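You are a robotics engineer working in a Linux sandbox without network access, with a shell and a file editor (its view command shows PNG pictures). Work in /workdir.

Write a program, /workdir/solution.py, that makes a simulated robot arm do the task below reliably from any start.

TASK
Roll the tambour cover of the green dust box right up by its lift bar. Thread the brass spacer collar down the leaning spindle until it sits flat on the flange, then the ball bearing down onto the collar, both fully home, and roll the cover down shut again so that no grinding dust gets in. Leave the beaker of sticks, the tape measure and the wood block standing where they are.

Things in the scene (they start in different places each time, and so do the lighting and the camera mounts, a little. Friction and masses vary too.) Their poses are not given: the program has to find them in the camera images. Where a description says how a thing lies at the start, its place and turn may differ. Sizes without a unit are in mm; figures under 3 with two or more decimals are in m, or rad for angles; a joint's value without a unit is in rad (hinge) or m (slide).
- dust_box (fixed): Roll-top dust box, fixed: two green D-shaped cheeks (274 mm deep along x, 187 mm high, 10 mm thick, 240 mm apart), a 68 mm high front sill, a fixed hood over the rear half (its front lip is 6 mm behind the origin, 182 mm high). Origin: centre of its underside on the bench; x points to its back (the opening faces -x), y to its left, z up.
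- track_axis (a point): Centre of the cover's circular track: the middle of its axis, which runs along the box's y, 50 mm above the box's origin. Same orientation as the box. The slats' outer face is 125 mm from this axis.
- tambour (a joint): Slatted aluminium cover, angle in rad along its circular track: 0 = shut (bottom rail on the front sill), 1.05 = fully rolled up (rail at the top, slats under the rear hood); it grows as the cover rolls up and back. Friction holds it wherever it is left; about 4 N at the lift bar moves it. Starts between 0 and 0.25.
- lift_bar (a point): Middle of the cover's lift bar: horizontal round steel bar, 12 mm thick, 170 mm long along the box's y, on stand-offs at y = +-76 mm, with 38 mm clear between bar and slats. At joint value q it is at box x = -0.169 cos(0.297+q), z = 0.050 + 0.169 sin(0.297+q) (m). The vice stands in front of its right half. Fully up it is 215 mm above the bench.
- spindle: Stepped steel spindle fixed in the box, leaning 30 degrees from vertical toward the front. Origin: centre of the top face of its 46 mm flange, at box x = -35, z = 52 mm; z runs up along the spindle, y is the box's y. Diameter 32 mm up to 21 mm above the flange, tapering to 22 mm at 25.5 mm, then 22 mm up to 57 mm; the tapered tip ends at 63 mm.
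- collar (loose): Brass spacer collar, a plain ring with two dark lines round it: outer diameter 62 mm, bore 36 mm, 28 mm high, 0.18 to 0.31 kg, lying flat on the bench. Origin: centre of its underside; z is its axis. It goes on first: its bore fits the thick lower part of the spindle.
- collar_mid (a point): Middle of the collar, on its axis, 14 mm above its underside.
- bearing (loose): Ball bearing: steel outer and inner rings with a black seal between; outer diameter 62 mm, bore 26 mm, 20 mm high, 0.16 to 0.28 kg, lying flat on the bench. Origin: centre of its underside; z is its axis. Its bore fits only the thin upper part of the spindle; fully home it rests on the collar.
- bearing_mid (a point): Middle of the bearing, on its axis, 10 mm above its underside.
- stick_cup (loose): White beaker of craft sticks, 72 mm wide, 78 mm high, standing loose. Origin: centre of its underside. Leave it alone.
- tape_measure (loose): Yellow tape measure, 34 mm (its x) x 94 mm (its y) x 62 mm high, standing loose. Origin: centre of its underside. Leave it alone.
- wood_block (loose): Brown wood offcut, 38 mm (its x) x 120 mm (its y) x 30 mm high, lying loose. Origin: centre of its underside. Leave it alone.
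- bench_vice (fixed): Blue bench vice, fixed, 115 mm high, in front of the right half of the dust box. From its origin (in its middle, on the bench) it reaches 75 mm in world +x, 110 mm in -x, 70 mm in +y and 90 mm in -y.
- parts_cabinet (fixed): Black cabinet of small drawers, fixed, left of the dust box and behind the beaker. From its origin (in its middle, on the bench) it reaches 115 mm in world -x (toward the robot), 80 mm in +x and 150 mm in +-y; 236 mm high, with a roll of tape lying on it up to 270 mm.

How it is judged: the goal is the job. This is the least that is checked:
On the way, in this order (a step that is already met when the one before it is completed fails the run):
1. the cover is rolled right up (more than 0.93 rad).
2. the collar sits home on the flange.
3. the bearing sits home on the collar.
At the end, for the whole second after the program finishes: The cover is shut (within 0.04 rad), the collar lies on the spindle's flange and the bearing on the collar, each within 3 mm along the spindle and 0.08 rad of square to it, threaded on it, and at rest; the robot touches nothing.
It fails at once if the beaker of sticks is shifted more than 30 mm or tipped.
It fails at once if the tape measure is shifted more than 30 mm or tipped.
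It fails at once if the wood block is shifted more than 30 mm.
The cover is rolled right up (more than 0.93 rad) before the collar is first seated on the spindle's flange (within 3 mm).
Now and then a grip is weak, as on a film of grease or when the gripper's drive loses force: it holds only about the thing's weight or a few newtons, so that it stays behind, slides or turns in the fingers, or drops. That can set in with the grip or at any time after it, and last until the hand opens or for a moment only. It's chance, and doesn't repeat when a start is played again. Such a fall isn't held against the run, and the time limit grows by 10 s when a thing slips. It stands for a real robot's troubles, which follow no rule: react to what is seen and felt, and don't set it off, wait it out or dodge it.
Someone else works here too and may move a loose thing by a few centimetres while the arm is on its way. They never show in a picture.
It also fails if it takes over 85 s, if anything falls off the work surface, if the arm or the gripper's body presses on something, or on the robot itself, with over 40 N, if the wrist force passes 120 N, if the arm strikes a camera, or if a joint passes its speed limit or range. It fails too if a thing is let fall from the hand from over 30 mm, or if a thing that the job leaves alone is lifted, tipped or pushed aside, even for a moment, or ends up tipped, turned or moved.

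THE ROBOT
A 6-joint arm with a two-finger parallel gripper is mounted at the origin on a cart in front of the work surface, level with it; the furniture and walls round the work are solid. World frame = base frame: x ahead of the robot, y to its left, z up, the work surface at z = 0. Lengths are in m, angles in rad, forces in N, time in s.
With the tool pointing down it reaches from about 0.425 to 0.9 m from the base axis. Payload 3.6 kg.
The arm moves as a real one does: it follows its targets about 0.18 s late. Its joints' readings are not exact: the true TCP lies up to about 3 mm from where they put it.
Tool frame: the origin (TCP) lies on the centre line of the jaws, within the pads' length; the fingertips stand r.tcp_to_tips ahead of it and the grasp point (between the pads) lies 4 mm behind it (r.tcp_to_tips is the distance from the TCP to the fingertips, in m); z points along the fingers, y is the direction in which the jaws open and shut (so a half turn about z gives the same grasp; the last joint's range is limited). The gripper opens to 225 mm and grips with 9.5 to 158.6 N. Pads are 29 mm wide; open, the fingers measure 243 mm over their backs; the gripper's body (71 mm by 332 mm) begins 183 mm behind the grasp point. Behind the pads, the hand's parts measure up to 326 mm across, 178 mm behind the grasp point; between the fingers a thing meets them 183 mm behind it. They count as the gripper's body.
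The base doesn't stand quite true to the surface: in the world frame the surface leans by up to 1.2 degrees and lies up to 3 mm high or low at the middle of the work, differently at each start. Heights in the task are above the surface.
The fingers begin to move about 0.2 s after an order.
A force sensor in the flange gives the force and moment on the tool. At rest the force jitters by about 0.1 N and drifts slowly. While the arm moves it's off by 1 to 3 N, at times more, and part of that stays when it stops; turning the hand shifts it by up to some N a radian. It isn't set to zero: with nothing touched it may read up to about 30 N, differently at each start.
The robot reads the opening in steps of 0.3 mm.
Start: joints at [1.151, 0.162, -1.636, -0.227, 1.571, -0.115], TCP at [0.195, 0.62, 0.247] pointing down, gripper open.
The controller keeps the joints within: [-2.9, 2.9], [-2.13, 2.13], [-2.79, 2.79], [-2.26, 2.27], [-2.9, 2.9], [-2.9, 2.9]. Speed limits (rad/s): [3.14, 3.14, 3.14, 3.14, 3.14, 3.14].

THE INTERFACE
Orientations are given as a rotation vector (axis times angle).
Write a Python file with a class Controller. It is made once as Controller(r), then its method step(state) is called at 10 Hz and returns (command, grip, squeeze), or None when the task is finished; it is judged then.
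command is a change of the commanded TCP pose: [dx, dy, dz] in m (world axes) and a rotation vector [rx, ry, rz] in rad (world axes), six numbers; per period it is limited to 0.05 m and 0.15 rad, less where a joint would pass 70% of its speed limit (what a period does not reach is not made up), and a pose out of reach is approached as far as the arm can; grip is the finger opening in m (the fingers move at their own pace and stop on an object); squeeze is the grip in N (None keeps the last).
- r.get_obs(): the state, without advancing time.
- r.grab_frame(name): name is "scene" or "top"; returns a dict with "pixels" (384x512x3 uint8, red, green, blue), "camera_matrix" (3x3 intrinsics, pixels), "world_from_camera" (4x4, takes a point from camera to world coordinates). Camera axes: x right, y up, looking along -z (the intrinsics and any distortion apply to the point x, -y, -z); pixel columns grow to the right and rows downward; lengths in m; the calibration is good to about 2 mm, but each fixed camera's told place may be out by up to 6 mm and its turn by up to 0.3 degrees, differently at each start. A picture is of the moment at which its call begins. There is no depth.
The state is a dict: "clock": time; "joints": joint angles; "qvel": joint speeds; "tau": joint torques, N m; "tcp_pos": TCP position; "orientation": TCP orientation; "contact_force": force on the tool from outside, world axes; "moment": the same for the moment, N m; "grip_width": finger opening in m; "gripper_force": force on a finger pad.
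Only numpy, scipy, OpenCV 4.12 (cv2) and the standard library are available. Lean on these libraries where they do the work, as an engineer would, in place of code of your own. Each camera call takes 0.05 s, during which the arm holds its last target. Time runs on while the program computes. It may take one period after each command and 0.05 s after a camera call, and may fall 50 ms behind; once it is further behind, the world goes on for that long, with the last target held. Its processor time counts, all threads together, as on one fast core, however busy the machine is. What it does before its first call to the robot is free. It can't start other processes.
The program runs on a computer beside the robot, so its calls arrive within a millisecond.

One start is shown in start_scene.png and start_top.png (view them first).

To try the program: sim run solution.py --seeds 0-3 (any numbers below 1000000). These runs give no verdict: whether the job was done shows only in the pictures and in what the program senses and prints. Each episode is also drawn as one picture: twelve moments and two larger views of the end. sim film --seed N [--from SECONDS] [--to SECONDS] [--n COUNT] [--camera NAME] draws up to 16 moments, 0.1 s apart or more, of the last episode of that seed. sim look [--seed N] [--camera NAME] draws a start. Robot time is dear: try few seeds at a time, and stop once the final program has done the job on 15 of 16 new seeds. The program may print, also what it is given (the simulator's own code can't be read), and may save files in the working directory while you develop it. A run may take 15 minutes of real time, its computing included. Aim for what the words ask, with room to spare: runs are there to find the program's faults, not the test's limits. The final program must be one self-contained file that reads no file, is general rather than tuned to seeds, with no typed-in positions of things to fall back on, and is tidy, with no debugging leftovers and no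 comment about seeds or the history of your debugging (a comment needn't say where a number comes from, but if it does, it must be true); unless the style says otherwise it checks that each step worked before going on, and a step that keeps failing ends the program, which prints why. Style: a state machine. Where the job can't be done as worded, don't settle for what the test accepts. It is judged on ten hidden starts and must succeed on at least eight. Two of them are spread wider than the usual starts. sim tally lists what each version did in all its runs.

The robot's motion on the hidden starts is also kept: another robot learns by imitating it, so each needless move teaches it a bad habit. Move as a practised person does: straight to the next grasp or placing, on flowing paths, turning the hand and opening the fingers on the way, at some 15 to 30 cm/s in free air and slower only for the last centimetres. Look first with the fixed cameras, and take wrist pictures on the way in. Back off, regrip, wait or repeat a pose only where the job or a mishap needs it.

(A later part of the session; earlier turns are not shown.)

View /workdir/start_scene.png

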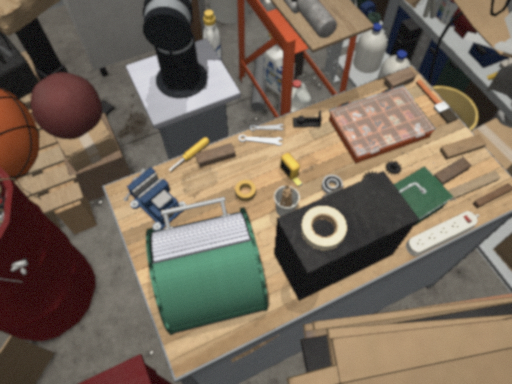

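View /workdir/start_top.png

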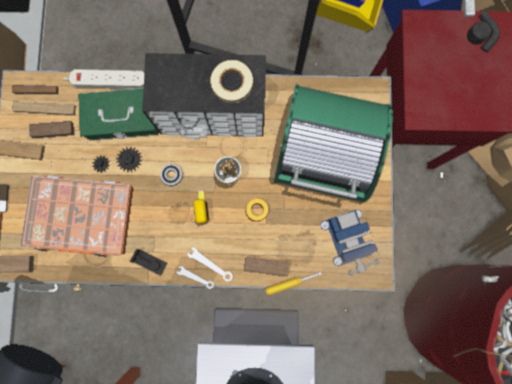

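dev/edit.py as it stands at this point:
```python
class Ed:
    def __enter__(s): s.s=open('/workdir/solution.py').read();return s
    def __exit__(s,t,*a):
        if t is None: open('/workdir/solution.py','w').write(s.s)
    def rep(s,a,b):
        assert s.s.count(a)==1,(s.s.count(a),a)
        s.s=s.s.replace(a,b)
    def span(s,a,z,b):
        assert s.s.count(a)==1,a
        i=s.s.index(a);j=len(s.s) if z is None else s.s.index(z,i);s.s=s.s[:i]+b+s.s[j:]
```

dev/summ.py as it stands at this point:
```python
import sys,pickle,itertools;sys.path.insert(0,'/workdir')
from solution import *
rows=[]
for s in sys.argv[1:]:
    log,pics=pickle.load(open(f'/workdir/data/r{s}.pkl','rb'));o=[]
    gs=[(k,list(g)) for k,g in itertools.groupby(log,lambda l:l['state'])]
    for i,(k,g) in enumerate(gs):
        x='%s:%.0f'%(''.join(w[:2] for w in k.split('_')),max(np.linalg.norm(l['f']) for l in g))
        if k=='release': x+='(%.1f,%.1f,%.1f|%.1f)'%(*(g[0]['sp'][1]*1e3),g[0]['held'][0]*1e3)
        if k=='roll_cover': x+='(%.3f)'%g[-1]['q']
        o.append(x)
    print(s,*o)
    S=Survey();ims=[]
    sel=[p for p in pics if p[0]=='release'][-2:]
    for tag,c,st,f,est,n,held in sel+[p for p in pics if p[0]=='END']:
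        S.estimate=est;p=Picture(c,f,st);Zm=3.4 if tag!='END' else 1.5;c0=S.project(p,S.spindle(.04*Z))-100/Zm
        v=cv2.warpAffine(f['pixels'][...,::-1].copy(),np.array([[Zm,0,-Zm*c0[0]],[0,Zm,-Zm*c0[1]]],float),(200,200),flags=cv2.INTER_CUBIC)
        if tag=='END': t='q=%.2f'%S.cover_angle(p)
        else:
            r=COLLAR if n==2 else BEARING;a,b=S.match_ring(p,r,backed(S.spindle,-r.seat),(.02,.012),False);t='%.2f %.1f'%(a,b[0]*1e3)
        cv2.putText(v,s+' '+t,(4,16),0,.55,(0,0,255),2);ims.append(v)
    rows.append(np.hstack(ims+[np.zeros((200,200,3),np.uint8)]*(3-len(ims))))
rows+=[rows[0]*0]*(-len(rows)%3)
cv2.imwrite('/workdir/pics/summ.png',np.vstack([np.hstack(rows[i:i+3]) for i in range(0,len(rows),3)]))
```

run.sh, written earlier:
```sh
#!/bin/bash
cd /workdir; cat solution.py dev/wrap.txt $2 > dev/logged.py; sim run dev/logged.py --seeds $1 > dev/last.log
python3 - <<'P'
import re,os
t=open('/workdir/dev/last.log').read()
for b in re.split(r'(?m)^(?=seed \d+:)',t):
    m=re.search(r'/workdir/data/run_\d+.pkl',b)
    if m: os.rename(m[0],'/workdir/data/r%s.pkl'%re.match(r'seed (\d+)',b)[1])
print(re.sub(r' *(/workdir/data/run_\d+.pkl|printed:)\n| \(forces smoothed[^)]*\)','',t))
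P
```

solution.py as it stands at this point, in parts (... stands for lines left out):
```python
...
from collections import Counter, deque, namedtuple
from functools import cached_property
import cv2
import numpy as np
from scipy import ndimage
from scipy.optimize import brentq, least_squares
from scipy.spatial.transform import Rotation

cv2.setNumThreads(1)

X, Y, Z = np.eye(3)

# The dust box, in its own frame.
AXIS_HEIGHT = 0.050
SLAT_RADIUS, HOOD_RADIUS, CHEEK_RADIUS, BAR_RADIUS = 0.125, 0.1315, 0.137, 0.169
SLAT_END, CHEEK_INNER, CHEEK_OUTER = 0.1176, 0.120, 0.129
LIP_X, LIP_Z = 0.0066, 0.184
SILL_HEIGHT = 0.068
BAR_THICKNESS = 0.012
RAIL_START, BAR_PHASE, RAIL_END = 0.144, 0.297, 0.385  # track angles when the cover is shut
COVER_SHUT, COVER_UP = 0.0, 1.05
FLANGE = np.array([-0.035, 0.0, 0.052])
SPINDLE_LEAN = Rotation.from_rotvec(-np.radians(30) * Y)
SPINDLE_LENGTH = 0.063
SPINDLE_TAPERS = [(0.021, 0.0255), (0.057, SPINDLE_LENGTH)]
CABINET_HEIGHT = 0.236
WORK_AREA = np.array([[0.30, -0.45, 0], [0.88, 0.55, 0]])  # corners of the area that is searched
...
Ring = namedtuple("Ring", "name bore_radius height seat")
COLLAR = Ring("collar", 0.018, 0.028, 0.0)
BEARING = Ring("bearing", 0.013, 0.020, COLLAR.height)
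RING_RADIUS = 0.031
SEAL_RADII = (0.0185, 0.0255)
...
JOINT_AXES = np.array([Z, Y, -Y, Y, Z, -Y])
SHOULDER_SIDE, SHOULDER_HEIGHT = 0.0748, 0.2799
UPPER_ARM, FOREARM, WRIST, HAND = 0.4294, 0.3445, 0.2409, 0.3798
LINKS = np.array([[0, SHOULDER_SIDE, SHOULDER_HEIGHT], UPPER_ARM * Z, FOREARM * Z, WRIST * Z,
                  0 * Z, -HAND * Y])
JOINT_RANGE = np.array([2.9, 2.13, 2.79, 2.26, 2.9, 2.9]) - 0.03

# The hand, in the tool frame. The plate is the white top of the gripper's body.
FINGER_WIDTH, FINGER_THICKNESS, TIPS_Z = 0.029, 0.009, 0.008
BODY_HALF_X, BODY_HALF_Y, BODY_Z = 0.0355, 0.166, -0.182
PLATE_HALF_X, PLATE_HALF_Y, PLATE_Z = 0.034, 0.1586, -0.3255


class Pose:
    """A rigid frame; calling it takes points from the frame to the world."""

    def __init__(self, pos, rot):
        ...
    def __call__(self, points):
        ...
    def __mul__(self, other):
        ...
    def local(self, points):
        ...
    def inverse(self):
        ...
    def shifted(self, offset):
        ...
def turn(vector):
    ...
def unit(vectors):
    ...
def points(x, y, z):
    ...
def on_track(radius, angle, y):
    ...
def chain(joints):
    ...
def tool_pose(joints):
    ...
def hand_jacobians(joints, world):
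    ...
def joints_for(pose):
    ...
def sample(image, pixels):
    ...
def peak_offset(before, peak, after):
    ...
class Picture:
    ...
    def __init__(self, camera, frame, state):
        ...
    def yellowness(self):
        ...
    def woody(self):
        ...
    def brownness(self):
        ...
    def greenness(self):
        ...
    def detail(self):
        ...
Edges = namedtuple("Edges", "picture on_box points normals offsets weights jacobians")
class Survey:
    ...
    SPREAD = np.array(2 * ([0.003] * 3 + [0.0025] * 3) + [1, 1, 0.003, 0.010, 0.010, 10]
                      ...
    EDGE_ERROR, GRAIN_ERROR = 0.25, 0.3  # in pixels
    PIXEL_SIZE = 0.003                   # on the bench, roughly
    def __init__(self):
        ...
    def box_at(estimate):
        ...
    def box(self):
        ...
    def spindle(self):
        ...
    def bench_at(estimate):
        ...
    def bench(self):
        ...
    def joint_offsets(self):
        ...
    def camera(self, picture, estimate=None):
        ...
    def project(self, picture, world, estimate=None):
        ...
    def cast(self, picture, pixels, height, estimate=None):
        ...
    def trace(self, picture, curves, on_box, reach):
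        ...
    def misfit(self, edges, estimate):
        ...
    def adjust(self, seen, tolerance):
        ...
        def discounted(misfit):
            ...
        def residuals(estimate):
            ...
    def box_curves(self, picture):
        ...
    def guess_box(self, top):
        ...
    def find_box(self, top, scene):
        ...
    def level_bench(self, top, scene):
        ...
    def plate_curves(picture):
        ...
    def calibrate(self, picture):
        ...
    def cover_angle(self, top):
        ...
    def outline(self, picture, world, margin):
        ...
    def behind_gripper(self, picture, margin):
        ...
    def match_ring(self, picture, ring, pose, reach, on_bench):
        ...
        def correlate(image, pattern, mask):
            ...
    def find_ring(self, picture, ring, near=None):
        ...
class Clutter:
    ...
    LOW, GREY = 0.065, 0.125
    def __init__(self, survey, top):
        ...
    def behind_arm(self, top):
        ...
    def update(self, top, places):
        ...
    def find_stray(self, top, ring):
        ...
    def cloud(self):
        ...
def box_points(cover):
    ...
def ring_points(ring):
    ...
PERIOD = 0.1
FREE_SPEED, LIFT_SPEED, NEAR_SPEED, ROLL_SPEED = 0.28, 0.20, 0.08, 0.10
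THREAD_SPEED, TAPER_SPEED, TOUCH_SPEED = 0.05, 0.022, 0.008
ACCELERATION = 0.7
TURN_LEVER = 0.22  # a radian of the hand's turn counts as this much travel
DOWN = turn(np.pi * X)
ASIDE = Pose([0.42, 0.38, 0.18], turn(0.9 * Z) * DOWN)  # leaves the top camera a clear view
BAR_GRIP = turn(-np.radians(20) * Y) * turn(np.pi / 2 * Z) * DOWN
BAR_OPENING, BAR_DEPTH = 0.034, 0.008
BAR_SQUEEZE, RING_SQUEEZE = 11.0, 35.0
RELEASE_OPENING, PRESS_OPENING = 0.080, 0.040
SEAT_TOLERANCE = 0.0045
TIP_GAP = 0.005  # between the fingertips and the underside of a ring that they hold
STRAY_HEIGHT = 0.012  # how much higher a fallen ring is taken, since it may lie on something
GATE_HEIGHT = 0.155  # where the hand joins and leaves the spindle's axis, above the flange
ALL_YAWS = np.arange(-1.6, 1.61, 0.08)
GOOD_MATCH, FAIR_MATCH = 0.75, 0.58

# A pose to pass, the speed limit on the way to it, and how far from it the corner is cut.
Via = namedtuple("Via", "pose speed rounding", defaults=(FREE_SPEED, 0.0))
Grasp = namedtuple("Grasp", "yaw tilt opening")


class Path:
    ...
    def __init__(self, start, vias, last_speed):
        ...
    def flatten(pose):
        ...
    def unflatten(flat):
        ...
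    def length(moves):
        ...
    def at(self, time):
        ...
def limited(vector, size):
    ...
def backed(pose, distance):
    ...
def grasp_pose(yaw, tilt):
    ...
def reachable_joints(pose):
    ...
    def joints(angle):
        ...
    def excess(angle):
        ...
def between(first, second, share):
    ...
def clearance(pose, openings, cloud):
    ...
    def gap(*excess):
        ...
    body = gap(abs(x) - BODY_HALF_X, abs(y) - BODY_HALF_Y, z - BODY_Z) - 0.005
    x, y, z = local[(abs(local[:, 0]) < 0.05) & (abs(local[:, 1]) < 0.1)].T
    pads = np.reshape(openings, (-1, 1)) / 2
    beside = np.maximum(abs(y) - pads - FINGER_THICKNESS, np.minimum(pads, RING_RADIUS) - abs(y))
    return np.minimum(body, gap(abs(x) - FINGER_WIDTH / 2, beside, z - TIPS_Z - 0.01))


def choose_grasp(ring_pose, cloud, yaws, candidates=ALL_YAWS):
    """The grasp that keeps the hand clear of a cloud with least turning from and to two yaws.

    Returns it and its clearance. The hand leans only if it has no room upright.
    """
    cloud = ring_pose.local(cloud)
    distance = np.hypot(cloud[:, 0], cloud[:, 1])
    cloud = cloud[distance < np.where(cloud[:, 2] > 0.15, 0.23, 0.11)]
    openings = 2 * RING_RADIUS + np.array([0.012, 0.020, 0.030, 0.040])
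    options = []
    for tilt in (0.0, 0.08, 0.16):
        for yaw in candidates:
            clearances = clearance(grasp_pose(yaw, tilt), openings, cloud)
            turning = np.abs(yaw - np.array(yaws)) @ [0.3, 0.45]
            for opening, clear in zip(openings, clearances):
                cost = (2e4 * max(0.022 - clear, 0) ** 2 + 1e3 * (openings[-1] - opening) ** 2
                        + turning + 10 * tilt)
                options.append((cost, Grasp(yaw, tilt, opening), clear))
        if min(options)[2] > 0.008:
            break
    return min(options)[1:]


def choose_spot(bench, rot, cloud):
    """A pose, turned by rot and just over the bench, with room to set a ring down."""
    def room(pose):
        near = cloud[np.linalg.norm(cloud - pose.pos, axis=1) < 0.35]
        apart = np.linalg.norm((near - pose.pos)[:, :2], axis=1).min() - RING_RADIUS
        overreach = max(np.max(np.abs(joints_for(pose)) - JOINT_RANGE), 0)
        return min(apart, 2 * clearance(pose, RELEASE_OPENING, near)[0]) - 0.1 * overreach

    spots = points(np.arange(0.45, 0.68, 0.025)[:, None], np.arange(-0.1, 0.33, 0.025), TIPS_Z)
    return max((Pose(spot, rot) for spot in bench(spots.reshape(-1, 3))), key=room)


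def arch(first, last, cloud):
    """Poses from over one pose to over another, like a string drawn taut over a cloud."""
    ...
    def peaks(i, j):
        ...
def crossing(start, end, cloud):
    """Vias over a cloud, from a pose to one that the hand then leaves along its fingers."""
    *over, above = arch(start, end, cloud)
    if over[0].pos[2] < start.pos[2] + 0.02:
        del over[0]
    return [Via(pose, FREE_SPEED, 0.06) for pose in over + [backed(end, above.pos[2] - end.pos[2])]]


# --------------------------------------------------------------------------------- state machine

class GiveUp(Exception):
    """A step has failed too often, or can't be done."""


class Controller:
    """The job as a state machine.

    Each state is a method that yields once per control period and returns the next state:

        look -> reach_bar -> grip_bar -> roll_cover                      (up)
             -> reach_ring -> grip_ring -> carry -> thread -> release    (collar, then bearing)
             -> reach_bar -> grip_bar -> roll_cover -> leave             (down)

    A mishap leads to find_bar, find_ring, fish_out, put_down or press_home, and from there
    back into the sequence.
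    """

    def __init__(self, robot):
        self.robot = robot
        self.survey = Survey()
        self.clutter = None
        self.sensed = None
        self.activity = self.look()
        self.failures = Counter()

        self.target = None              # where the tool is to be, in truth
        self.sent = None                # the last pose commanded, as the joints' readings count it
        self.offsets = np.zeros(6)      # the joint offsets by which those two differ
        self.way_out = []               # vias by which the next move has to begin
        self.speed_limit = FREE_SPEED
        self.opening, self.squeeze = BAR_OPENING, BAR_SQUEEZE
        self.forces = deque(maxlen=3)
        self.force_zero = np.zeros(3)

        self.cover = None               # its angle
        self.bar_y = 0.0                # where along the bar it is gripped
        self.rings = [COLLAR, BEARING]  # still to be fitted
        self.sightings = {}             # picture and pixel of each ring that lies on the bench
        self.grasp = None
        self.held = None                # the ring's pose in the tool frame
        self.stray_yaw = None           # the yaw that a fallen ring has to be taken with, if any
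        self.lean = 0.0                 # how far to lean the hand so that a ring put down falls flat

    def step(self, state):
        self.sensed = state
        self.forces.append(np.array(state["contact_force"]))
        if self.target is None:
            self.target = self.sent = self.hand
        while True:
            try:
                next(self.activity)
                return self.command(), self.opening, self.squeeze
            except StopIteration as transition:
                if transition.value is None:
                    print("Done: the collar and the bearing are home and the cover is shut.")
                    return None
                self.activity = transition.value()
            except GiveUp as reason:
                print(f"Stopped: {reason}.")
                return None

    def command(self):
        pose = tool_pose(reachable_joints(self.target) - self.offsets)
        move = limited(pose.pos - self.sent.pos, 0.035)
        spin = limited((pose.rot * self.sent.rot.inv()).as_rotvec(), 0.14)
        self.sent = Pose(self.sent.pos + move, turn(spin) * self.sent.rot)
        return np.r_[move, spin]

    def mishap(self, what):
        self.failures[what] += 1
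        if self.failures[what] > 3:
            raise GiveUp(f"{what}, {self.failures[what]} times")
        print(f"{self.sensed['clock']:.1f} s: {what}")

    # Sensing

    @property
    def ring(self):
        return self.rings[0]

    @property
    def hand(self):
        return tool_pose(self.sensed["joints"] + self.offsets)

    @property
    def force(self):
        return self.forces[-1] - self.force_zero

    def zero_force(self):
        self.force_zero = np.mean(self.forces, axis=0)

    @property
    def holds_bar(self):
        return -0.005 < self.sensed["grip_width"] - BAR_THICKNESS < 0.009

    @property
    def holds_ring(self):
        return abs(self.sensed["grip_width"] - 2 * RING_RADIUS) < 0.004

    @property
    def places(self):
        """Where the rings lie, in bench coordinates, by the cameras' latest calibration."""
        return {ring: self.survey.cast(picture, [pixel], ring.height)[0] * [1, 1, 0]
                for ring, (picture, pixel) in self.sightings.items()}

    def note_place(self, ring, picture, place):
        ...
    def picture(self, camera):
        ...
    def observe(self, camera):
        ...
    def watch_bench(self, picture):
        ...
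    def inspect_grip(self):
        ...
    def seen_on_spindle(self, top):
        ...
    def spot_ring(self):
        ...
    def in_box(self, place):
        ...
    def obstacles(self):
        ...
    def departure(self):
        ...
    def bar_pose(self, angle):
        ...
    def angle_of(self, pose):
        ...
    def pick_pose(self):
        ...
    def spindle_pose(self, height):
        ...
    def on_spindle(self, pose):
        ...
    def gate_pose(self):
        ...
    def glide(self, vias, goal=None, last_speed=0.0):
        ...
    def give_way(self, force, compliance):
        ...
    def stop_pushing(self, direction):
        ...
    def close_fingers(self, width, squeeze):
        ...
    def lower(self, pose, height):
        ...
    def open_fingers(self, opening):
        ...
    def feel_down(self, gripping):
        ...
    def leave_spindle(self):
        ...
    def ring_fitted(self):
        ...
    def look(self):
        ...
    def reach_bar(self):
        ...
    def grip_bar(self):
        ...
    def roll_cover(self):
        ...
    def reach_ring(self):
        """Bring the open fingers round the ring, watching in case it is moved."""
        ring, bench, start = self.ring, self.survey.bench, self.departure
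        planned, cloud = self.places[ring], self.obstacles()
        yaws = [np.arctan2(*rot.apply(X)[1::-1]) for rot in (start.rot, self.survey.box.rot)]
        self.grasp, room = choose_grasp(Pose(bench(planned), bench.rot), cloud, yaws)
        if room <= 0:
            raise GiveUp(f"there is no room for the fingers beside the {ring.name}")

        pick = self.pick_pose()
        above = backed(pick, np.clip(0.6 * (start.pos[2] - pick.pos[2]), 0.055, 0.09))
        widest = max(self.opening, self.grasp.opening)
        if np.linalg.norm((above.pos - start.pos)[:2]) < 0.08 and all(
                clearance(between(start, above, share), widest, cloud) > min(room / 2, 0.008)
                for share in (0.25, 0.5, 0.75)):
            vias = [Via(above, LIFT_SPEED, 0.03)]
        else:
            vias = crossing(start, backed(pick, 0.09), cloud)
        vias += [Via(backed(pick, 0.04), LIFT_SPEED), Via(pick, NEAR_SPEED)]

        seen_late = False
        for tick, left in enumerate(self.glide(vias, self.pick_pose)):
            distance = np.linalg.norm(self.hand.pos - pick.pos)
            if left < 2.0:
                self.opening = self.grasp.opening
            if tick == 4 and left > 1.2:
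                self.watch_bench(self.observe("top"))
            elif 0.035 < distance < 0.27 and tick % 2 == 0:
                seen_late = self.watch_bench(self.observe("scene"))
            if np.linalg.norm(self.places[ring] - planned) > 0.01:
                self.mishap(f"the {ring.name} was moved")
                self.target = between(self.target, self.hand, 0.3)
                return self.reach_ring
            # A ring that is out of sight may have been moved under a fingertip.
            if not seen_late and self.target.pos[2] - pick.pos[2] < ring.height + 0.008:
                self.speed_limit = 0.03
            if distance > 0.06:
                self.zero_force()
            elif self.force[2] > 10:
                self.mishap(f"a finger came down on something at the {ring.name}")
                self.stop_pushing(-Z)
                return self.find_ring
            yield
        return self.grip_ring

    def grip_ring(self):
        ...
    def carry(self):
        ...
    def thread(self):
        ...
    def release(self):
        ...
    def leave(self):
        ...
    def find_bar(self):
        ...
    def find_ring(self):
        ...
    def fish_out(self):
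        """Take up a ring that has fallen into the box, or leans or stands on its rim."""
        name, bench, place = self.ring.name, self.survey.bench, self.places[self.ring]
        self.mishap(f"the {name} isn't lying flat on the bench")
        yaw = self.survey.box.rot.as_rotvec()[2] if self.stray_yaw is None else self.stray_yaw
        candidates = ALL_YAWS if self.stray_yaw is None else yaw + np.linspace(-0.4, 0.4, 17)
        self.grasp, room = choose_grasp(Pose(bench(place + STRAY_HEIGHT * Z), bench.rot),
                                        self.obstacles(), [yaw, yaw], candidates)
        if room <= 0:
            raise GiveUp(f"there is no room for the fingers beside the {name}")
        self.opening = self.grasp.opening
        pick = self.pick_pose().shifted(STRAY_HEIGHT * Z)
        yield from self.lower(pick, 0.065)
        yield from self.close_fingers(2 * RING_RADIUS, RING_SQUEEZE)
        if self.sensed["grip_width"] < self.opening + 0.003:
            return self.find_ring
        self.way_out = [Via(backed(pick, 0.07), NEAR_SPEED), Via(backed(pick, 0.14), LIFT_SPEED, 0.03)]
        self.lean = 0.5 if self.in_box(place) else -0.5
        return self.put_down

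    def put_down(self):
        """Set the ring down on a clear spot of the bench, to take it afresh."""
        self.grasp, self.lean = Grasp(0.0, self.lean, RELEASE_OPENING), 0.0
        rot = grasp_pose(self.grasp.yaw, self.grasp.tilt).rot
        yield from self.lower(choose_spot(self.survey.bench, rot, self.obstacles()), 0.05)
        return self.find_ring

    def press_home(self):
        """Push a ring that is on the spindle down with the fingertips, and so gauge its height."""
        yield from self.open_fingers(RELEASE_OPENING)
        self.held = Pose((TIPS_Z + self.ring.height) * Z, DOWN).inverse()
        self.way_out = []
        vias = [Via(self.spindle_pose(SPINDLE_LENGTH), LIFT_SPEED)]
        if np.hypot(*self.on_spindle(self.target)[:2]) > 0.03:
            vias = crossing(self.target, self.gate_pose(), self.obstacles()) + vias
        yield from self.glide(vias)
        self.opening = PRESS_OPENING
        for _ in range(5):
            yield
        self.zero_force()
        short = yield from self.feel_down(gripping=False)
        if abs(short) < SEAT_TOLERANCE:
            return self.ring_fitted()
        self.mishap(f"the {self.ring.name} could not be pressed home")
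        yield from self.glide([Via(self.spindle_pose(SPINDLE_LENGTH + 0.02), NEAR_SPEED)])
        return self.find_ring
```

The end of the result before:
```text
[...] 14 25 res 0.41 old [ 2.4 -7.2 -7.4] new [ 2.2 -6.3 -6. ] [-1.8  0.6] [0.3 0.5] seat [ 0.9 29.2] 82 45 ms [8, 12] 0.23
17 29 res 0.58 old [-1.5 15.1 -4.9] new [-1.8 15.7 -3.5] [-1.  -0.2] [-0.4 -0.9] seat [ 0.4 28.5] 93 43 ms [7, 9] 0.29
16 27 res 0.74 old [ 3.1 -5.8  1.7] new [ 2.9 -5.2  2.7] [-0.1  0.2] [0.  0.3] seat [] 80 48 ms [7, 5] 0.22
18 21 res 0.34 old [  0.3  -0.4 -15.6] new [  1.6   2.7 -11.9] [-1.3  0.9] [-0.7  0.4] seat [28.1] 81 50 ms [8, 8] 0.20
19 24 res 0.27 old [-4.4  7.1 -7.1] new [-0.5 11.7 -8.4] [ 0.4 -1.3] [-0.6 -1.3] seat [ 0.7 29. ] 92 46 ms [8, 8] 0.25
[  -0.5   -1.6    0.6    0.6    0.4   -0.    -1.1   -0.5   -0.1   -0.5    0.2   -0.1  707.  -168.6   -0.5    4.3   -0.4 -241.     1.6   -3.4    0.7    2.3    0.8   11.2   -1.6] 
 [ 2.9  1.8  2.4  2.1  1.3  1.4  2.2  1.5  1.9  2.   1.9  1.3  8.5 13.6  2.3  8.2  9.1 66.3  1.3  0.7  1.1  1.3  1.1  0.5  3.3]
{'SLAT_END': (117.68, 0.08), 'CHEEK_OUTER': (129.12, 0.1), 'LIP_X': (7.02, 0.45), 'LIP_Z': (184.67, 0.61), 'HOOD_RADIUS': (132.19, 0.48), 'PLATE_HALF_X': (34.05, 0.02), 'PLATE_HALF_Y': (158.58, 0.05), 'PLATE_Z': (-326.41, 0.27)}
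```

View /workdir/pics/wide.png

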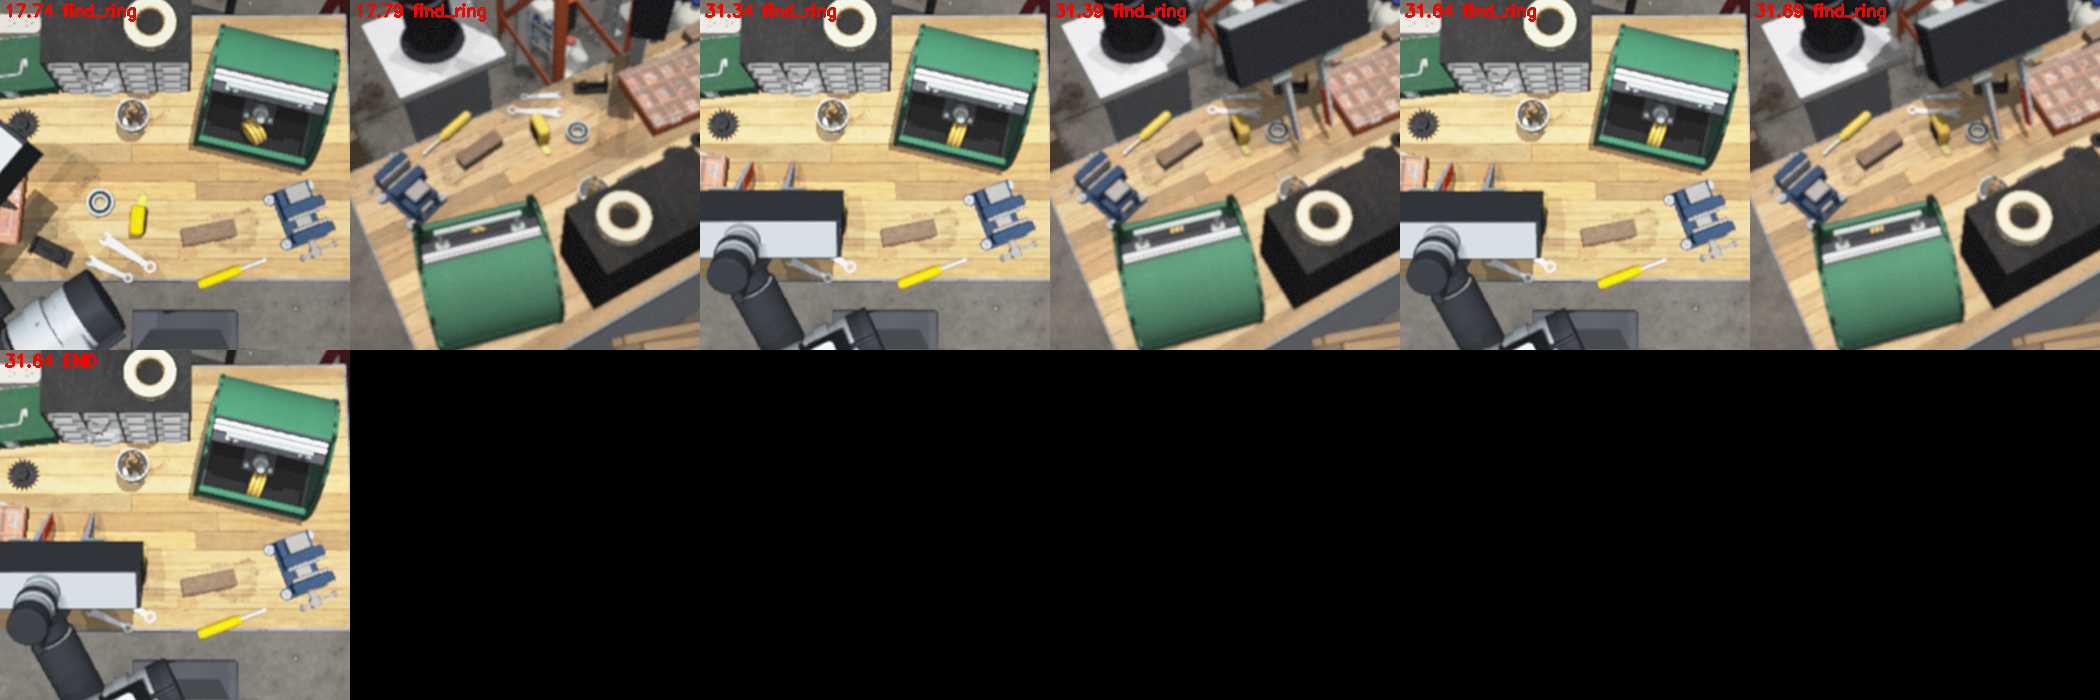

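```bash
cd /workdir; sed -i 's/LIP_X, LIP_Z = 0.0066, 0.184/LIP_X, LIP_Z = 0.007, 0.1847/; s/0.125, 0.1315, 0.137/0.125, 0.1322, 0.137/; s/0.1586, -0.3255/0.1586, -0.3264/' solution.py
cat > dev/e8.py <<'E'
from edit import Ed
with Ed() as e:
    e.rep(", candidates=ALL_YAWS)",")")
    e.rep("for yaw in candidates:","for yaw in np.arange(-1.6, 1.61, 0.05):")
    e.rep("ALL_YAWS = np.arange(-1.6, 1.61, 0.08)\n","")
    e.span("        yaw = self.survey.box.rot.as_rotvec()[2] if","        if room <= 0",'''        yaw = self.survey.box.rot.as_rotvec()[2]
        if self.stray_yaw is not None:  # across its rim or its faces, whichever is nearer
            yaw += (self.stray_yaw - yaw + np.pi / 4) % (np.pi / 2) - np.pi / 4
        self.grasp, room = choose_grasp(Pose(bench(place + STRAY_HEIGHT * Z), bench.rot),
                                        self.obstacles(), [yaw, yaw])
''')
    e.span("        yield from self.lower(pick, 0.065)","    def press_home",'''        yield from self.lower(pick, 0.06)
        yield from self.close_fingers(self.ring.height, RING_SQUEEZE)

        # Ease it up past whatever it lies against.
        up = -pick.rot.apply(Z)
        for _ in range(50):
            snag = -self.force @ up
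            if self.empty_handed or np.linalg.norm(self.force) > 50:
                break
            if up @ (self.target.pos - pick.pos) > 0.09:
                self.way_out = [Via(backed(self.target, 0.05), LIFT_SPEED, 0.02)]
                self.lean = 0.5 if self.in_box(place) else -0.5
                return self.put_down
            self.give_way(self.force + snag * up, 1e-4)
            self.target = self.target.shifted(0.004 * np.clip(1 - snag / 15, 0, 1) * up)
            yield
        self.stop_pushing(up)
        return self.find_ring

    def put_down(self):
        """Set the ring down on a clear spot of the bench, to take it afresh."""
        by_faces = self.sensed["grip_width"] < 1.5 * self.ring.height
        rot = turn(-self.lean * Y) * turn(by_faces * np.pi / 2 * Z) * DOWN
        self.grasp, self.lean = self.grasp._replace(opening=RELEASE_OPENING), 0.0
        for _ in self.lower(choose_spot(self.survey.bench, rot, self.obstacles()), 0.04):
            if self.empty_handed:
                break
            yield
        return self.find_ring

''')
    e.rep("np.arange(-0.1, 0.33, 0.025), TIPS_Z)","np.arange(-0.1, 0.33, 0.025), 0.015)")
    e.rep('''    @property
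    def places''','''    @property
    def empty_handed(self):
        return self.sensed["grip_width"] < self.opening + 0.003

    @property
    def places''')
E
(cd dev; python3 e8.py)
echo "{15:(1,'y',.1),16:(2,'h',.14),17:(2,'y',.05),18:(1,'h',.075)}" > dev/cases; time dev/run.sh 15-18 dev/drop.txt;  python3 dev/summ.py 15 16 17 18
```

```text
seed 15: ran (62.67 s, 0.12 s of it while the program computed)
  peaks: {'wrist_N': 31.65, 'joint_speed': 0.6}
    case (1, 'y', 0.1)
    INJECT drop at 24.1
    24.4 s: the bearing slipped from the fingers
    28.3 s: the bearing isn't lying flat on the bench
    Done: the collar and the bearing are home and the cover is shut.
    pics 49 wall 190 of 307
seed 16: ran (62.03 s, 0.18 s of it while the program computed)
  peaks: {'wrist_N': 55.45, 'joint_speed': 0.56}; upsets: ['collar was moved 20 mm at 2.5 s']
    case (2, 'h', 0.14)
    8.2 s: the collar was moved
    INJECT drop at 13.8
    14.1 s: the collar slipped from the fingers
    18.3 s: the collar isn't lying flat on the bench
    31.8 s: the collar isn't lying flat on the bench
    46.1 s: the collar isn't lying flat on the bench
    Stopped: the collar isn't lying flat on the bench, 4 times.
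    pics 49 wall 95 of 197
seed 17: ran (71.03 s, 0.13 s of it while the program computed)
  peaks: {'wrist_N': 39.18, 'joint_speed': 0.59}
    case (2, 'y', 0.05)
    INJECT drop at 13.6
    13.9 s: the collar slipped from the fingers
    18.1 s: the collar isn't lying flat on the bench
    58.6 s: the bearing was not felt to reach its seat
    Done: the collar and the bearing are home and the cover is shut.
    pics 48 wall 57 of 208
seed 18: ran (70.98 s, 0.17 s of it while the program computed)
  peaks: {'wrist_N': 31.78, 'joint_speed': 0.63}; upsets: ['collar was moved 35 mm at 3.9 s']
    case (1, 'h', 0.075)
    7.9 s: the collar was moved
    INJECT drop at 24.6
    24.9 s: the bearing slipped from the fingers
    29.3 s: the bearing isn't lying flat on the bench
    42.6 s: the bearing isn't lying flat on the bench
    55.9 s: the bearing isn't lying flat on the bench
    Stopped: the bearing isn't lying flat on the bench, 4 times.
    pics 76 wall 161 of 294
seed 15 drawn, picture: /workdir/pics/film_56_15.png
seed 16 drawn, picture: /workdir/pics/film_56_16.png
seed 17 drawn, picture: /workdir/pics/film_56_17.png
seed 18 drawn, picture: /workdir/pics/film_56_18.png
4 run

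15 reba:3 grba:4 roco:30(1.043) reri:10 grri:2 ca:6 th:1 re:16(0.8,0.3,0.0|-0.7) reri:6 grri:2 ca:7 firi:5 fiou:15 pudo:5 firi:8 reri:5 grri:3 ca:9 th:1 re:17(0.3,0.3,23.6|-0.2) reba:5 grba:4 roco:25(-0.031) le:3
16 reba:3 grba:31 roco:31(1.031) reri:9 grri:1 ca:7 firi:4 fiou:34 firi:54 fiou:46 firi:54 fiou:44 firi:50 fiou:4
17 reba:5 grba:30 roco:32(1.020) reri:10 grri:2 ca:8 firi:5 fiou:39 pudo:2 firi:43 reri:4 grri:3 ca:9 th:2 re:21(1.2,0.3,1.1|0.5) reri:7 grri:2 ca:6 th:5 prho:21 reba:7 grba:2 roco:25(-0.034) le:4
18 reba:3 grba:24 roco:30(1.038) reri:10 grri:2 ca:7 th:2 re:15(0.6,0.4,0.7|-0.9) reri:5 grri:3 ca:10 th:2 firi:6 fiou:3 firi:8 fiou:3 firi:7 fiou:4 firi:6 fiou:1

real	5m33.596s
user	0m0.088s
sys	0m0.021s
```

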